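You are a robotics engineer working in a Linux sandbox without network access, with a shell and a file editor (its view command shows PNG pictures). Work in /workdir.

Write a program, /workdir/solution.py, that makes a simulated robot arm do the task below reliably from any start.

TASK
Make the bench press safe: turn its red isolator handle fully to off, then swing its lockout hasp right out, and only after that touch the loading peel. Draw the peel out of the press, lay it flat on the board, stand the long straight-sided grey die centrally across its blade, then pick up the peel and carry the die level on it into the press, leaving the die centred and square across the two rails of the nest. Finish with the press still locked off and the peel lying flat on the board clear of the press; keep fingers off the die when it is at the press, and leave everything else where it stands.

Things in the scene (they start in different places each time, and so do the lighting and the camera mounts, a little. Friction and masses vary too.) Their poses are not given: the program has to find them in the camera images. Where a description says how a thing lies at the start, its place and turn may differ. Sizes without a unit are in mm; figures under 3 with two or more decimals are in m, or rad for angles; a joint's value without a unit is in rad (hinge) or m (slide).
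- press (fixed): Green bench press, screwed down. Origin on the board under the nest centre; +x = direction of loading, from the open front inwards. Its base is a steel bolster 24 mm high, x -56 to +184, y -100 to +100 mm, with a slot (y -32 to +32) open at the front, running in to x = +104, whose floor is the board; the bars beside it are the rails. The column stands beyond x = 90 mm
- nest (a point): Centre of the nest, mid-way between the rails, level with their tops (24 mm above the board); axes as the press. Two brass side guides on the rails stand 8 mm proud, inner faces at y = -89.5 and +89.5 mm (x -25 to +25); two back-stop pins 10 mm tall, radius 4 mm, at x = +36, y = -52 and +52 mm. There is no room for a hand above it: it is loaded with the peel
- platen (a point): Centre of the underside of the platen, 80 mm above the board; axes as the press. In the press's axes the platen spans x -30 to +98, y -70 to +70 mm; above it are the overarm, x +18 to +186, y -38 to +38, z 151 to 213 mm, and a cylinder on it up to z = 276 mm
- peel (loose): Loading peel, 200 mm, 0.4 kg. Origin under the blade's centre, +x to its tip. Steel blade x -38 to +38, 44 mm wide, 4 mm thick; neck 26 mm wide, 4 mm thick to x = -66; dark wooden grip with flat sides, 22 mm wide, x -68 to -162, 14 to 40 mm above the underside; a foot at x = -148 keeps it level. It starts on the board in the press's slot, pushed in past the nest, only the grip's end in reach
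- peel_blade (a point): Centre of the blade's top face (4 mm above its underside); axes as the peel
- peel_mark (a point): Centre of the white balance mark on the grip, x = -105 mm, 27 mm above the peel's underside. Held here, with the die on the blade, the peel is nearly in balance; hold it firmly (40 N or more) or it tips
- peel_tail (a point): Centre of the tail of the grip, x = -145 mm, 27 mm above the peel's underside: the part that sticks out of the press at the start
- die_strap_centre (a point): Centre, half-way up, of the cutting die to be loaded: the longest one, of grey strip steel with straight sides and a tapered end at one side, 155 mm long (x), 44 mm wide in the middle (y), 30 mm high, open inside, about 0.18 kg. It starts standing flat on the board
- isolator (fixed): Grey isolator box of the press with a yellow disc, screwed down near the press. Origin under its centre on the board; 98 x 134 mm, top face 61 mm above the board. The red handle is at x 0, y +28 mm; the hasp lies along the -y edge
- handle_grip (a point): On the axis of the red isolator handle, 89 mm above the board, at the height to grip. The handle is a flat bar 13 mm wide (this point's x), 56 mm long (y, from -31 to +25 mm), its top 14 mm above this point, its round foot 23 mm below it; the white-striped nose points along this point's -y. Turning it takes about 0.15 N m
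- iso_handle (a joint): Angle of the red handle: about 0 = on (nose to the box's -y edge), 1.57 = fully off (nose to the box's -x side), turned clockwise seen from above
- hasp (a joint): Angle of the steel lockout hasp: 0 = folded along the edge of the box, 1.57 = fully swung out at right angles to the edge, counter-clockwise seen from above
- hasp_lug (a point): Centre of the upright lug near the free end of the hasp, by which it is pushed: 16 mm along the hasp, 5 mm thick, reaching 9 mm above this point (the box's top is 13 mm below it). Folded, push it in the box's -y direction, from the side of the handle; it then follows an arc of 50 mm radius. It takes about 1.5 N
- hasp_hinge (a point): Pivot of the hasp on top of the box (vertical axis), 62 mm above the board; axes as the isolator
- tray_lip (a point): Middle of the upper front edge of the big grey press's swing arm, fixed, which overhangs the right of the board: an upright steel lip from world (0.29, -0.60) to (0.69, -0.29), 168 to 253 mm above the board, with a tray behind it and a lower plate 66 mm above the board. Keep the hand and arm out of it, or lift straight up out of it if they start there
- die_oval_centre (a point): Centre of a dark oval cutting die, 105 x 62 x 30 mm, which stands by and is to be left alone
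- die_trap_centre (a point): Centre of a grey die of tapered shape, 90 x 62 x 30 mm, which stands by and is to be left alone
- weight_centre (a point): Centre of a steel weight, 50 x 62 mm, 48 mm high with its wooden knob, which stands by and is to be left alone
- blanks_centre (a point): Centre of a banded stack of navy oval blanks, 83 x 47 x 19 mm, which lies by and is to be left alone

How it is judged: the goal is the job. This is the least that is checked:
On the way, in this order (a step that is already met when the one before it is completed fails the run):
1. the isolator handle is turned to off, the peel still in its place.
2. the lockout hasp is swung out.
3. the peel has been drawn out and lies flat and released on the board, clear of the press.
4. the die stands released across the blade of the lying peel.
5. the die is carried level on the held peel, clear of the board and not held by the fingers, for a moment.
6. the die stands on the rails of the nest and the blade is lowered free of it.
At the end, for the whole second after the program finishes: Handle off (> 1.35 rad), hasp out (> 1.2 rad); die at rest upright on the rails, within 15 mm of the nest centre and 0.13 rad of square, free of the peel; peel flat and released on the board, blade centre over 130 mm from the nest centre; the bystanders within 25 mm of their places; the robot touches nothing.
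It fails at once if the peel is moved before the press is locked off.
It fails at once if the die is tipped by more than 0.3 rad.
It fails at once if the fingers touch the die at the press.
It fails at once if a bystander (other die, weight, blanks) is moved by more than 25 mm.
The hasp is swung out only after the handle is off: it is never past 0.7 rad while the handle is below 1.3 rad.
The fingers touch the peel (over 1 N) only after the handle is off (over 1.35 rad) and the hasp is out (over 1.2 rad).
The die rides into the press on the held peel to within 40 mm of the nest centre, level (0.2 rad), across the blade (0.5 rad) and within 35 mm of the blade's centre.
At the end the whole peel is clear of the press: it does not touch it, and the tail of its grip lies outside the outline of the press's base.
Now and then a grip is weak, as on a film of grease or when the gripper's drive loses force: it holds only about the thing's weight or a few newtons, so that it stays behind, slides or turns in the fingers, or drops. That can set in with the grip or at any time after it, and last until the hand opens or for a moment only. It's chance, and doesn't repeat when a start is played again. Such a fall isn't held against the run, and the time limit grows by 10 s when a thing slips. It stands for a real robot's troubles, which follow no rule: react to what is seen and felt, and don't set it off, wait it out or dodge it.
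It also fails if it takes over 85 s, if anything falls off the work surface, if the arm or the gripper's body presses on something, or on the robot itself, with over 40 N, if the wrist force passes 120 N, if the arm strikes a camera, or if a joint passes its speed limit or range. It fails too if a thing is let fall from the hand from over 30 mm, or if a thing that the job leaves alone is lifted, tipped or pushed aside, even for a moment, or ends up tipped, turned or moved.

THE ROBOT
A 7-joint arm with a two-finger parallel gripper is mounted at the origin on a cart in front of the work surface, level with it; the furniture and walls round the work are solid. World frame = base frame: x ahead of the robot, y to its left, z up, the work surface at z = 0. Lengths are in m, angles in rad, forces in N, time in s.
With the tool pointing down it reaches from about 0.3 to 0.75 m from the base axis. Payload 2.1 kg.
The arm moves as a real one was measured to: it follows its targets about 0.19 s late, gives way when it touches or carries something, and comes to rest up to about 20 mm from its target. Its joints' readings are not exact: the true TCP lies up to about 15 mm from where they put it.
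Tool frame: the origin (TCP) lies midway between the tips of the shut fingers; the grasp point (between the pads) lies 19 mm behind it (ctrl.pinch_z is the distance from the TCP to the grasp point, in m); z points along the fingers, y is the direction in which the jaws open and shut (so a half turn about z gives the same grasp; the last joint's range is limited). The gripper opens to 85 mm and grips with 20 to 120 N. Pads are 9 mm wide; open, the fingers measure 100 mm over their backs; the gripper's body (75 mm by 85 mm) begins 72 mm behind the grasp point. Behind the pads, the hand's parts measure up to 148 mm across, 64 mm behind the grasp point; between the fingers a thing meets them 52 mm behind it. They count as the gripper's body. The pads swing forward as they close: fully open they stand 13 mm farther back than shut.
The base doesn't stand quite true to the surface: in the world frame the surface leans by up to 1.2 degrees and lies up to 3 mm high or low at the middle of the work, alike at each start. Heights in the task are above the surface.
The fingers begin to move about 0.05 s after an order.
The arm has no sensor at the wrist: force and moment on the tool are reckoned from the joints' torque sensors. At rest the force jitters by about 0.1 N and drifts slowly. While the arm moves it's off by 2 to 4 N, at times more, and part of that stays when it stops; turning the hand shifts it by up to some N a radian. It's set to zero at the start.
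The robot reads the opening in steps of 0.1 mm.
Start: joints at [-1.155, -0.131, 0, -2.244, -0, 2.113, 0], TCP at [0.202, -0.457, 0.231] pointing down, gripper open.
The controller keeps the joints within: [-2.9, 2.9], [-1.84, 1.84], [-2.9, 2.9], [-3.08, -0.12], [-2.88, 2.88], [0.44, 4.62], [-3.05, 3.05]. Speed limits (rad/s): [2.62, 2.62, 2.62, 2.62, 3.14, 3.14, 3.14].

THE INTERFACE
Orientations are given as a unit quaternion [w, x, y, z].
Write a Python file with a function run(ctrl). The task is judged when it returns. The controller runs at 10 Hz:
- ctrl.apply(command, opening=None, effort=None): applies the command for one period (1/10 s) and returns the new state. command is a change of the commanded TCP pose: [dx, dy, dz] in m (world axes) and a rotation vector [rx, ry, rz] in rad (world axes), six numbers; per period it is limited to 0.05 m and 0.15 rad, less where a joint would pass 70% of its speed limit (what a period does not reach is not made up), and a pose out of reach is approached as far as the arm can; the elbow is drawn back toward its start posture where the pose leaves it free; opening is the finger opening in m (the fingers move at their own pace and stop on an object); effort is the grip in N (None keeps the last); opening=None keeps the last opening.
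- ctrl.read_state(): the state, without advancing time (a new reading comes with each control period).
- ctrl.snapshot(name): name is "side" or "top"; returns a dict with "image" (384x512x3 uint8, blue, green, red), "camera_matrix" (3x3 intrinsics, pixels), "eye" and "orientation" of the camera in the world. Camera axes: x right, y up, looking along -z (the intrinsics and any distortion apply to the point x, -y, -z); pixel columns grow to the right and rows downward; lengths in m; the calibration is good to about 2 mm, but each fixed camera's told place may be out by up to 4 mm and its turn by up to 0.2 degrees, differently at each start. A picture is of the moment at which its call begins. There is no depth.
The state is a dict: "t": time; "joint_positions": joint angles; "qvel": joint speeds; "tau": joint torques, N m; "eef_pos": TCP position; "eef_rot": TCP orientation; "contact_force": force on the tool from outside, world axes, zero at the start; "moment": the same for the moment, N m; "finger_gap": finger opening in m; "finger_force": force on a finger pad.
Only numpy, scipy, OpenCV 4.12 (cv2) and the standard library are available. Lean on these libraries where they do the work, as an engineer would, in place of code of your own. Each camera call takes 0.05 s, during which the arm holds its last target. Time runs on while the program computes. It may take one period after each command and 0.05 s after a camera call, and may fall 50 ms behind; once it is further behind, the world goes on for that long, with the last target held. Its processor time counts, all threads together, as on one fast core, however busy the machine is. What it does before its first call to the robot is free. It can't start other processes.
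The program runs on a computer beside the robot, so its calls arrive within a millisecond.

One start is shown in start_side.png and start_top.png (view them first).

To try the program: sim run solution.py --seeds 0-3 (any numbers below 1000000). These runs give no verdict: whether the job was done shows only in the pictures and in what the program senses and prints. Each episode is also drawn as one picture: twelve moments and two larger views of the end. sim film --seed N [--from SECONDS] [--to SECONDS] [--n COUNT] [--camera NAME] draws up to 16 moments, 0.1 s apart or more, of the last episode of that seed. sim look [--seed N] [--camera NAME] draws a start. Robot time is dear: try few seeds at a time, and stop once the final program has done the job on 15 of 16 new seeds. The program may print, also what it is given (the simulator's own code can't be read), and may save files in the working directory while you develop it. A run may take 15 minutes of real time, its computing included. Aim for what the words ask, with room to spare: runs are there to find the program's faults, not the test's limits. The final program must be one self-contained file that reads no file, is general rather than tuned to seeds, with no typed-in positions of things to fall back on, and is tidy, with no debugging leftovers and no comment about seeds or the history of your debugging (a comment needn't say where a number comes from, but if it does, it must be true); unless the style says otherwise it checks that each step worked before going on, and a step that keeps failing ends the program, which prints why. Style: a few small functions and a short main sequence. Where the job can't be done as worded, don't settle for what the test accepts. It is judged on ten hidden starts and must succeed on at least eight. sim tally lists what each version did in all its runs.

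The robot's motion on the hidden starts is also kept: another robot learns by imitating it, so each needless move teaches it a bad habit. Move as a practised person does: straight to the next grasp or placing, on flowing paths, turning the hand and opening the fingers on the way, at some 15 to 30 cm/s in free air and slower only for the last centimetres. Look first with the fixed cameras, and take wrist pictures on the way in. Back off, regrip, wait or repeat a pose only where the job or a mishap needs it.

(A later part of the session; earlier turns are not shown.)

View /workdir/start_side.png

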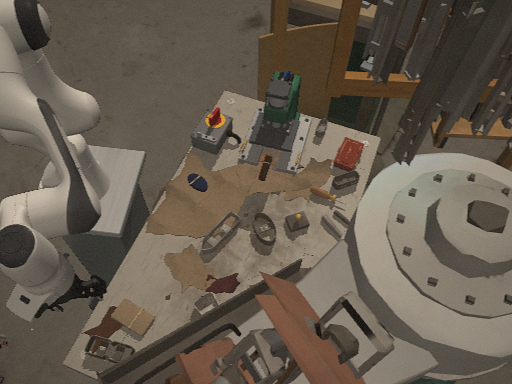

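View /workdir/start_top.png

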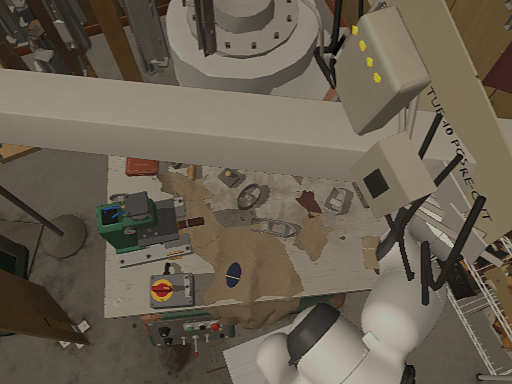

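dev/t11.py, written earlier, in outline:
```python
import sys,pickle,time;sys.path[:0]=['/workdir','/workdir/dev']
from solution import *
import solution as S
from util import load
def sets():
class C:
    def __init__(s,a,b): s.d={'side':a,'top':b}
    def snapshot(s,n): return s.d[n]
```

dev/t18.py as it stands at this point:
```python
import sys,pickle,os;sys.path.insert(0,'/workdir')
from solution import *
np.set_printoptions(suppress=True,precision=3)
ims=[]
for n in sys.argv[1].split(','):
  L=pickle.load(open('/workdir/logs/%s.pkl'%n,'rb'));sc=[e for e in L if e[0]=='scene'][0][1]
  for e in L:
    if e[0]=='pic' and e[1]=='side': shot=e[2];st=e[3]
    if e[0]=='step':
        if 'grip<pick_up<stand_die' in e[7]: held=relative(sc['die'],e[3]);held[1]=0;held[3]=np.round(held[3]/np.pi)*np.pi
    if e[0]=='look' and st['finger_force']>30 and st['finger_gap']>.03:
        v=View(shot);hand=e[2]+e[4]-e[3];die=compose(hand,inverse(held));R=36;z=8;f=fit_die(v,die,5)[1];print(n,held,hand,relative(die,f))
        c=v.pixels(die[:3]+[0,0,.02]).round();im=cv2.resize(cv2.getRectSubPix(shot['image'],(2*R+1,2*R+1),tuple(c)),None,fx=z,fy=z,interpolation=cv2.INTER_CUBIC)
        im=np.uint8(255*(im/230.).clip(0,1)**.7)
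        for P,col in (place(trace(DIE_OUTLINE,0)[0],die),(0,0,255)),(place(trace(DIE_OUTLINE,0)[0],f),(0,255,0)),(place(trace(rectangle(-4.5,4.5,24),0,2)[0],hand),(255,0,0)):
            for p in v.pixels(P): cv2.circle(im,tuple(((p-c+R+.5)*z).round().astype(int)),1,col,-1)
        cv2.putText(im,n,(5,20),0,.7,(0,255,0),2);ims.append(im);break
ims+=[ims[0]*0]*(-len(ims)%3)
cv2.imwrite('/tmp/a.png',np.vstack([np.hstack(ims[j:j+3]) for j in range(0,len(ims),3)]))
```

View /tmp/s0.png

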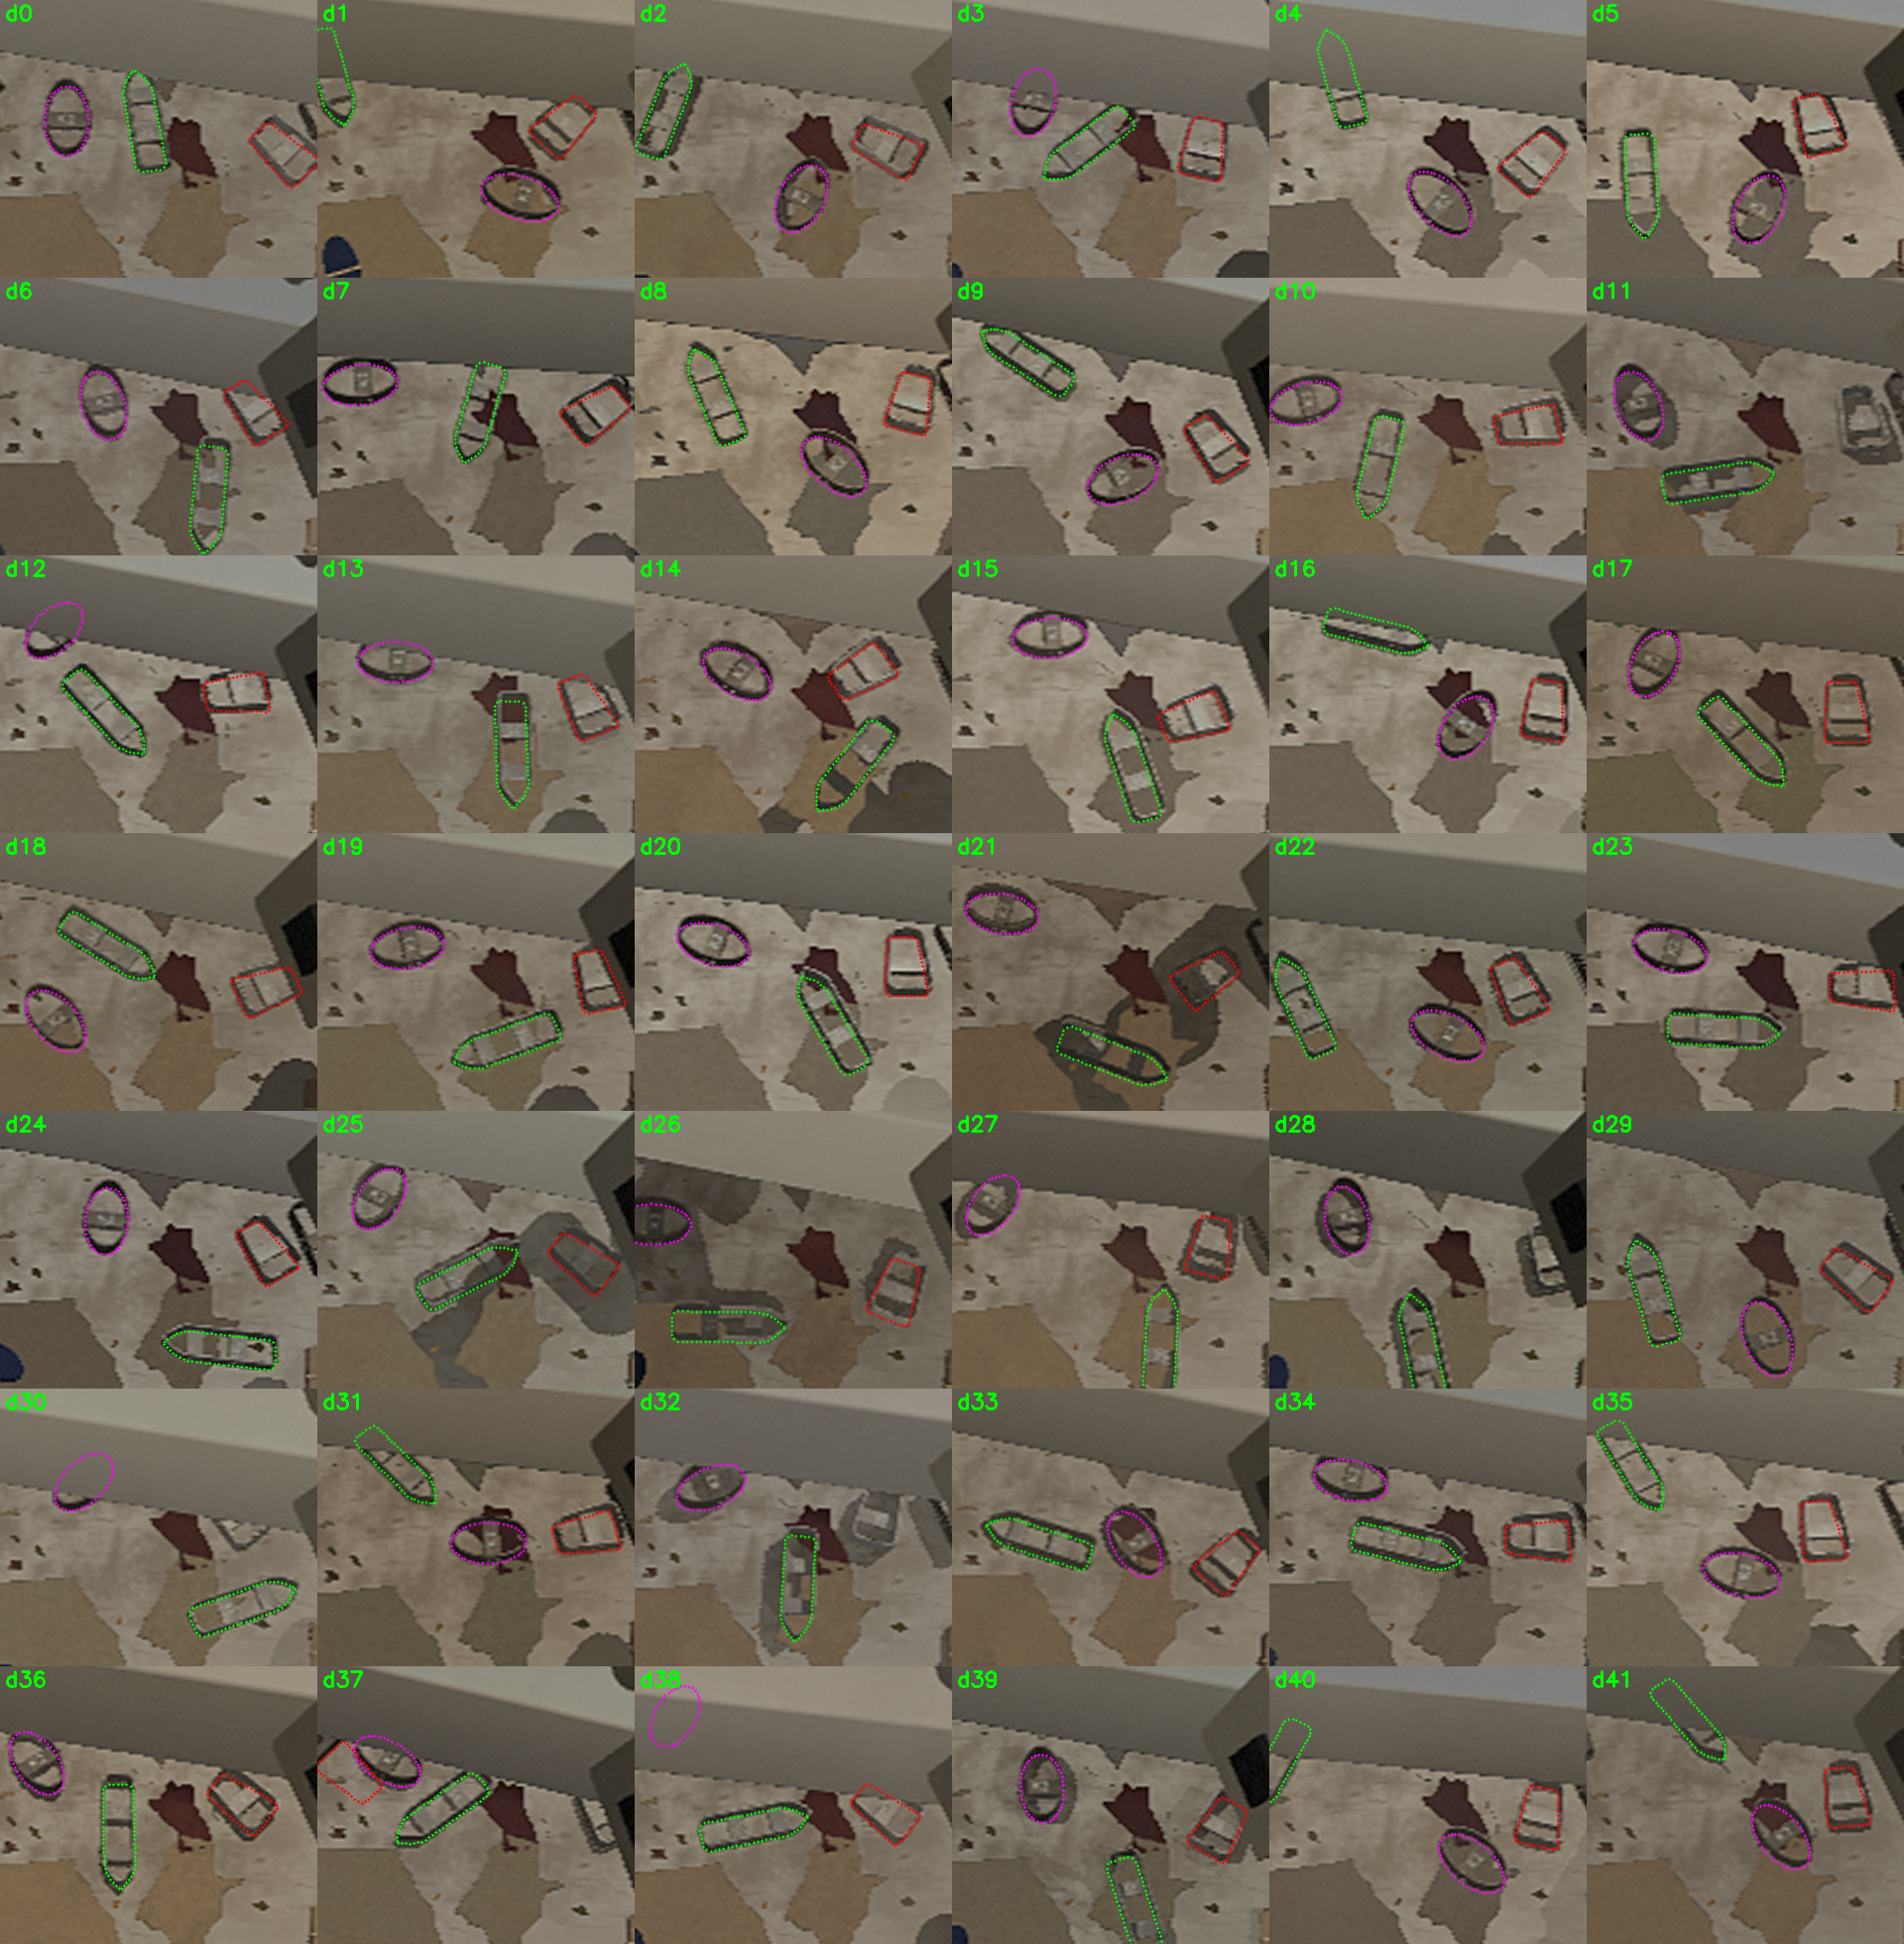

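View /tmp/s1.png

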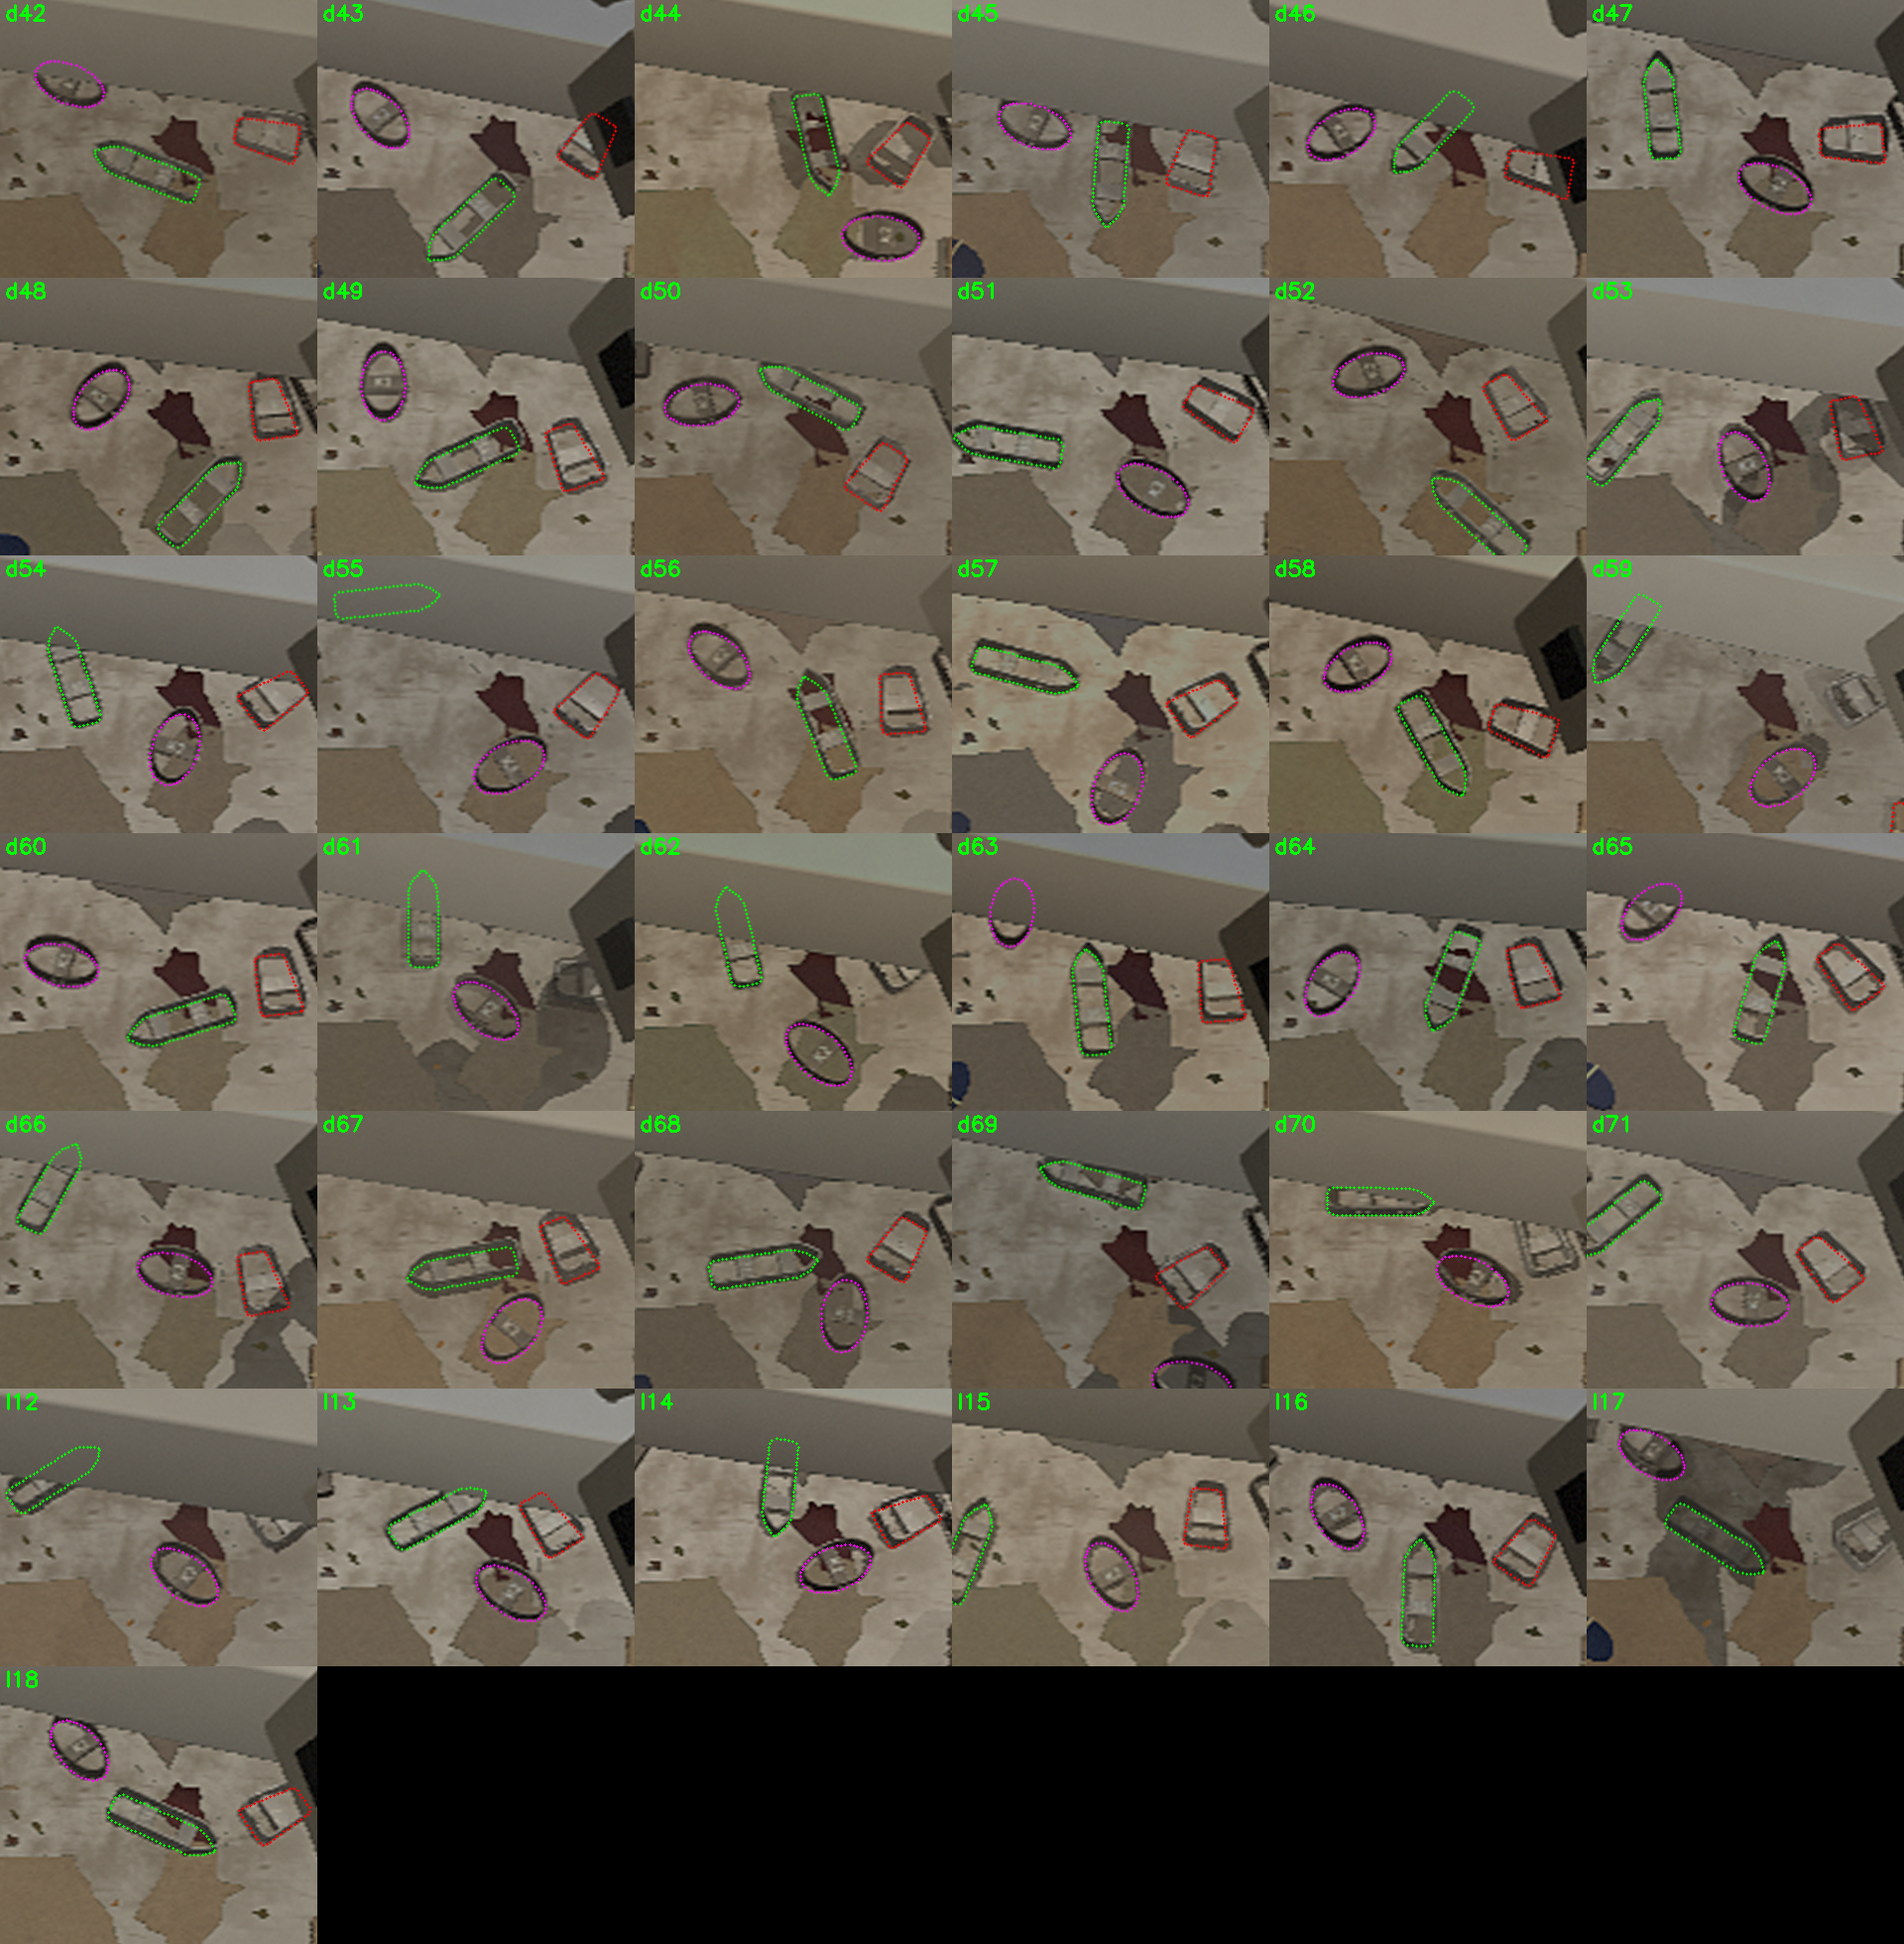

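```bash
cd /workdir && cat > dev/t18.py <<'E'
import sys;sys.path[:0]=['/workdir','/workdir/dev']
from t11 import *
TR=[(-44,-27),(-40,-30),(40,-21),(44,-17),(44,17),(40,21),(-40,30),(-44,27),(-44,-27)]
out=[]
for name,press,clutter,die,oval,trap in pickle.load(open('/tmp/R.pkl','rb')):
    sc=SimpleNamespace(press=press,clutter=clutter,die=die,peel=press)
    rest=resting_place(press,in_the_way(sc),LOADED_DISCS)
    obs=np.vstack([clutter,outline_of(rectangle(-162,-66,11),rest)])
    g=die_grasp(die,obs,rest[3],rest[3]-QUARTER);goal=compose(rest,mm(z=4,yaw=-QUARTER-g[3]))
    h=carry_height(obs,DIE_DISCS,[die,goal],.025)
    T=outline_of(TR,trap);hand=compose(die,g)
    P=place(trace(DIE_OUTLINE)[0],np.linspace(die,goal,40))
    c=cKDTree(T[:,:2]).query(P[...,:2])[0].min()
    bulge = place(np.array([(88, -28, 0), (88, 28, 0)]) * MM, hand - mm(yaw=QUARTER / 2))
    out.append((name,trap[1]<-.3,round(c*1e3),round(clearance(T,FINGER_DISCS,hand)*1e3),h,round(((hand[:2]-LIP_POINT)@LIP_NORMAL)*1e3),round(((bulge[:,:2]-LIP_POINT)@LIP_NORMAL).min()*1e3),g[0],round(np.hypot(*hand[:2]),2),round(goal[3]-die[3],1)))
print('trap');[print(o) for o in sorted([o for o in out if o[1]],key=lambda o:o[2])[:8]]
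print('finger');[print(o) for o in sorted([o for o in out if o[1]],key=lambda o:o[3])[:4]]
print('lip');[print(o) for o in sorted(out,key=lambda o:o[5])[:10]]
print(np.mean([o[4]>.03 for o in out]))
E
python3 dev/t18.py
```

```text
trap
('d14', np.True_, 33, 73, 0.056, 181, 217, np.float64(0.0), np.float64(0.49), np.float64(-2.2))
('d60', np.True_, 36, 106, 0.056, 184, 165, np.float64(0.0), np.float64(0.51), np.float64(-1.7))
('d6', np.True_, 38, 83, 0.056, 194, 102, np.float64(0.0), np.float64(0.48), np.float64(0.4))
('d15', np.True_, 38, 26, 0.056, 206, 115, np.float64(0.0), np.float64(0.48), np.float64(-0.1))
('d64', np.True_, 38, 47, 0.056, 133, 187, np.float64(0.0), np.float64(0.57), np.float64(-2.1))
('d49', np.True_, 40, 102, 0.056, 199, 196, np.float64(0.0), np.float64(0.51), np.float64(-1.9))
('d44', np.True_, 42, 36, 0.056, 123, 35, np.float64(0.0), np.float64(0.57), np.float64(0.2))
('d25', np.True_, 44, 105, 0.056, 171, 172, np.float64(0.0), np.float64(0.54), np.float64(-1.9))
finger
('d15', np.True_, 38, 26, 0.056, 206, 115, np.float64(0.0), np.float64(0.48), np.float64(-0.1))
('d45', np.True_, 56, 33, 0.056, 179, 87, np.float64(0.0), np.float64(0.53), np.float64(0.8))
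('d44', np.True_, 42, 36, 0.056, 123, 35, np.float64(0.0), np.float64(0.57), np.float64(0.2))
('d58', np.True_, 59, 36, 0.056, 193, 101, np.float64(0.0), np.float64(0.5), np.float64(-0.5))
lip
('d69', np.True_, 95, 134, 0.056, 66, 80, np.float64(0.0), np.float64(0.68), np.float64(2.2))
('d41', np.True_, 143, 181, 0.056, 68, 135, np.float64(0.0), np.float64(0.7), np.float64(2.7))
('d55', np.True_, 218, 249, 0.056, 90, 59, np.float64(0.0), np.float64(0.71), np.float64(-1.4))
('d50', np.True_, 45, 108, 0.056, 95, 16, np.float64(0.0), np.float64(0.61), np.float64(-1.0))
('d16', np.True_, 156, 222, 0.056, 99, 36, np.float64(0.0), np.float64(0.67), np.float64(-1.1))
('d61', np.False_, 159, 428, 0.056, 112, 20, np.float64(0.0), np.float64(0.65), np.float64(0.2))
('d31', np.True_, 168, 214, 0.056, 113, 22, np.float64(0.0), np.float64(0.67), np.float64(-0.4))
('d70', np.False_, 184, 455, 0.056, 113, 70, np.float64(0.0), np.float64(0.64), np.float64(-1.3))
('l14', np.True_, 113, 90, 0.056, 116, 24, np.float64(0.024), np.float64(0.61), np.float64(0.3))
('d4', np.True_, 190, 222, 0.056, 118, 30, np.float64(0.0), np.float64(0.67), np.float64(-0.0))
1.0
```

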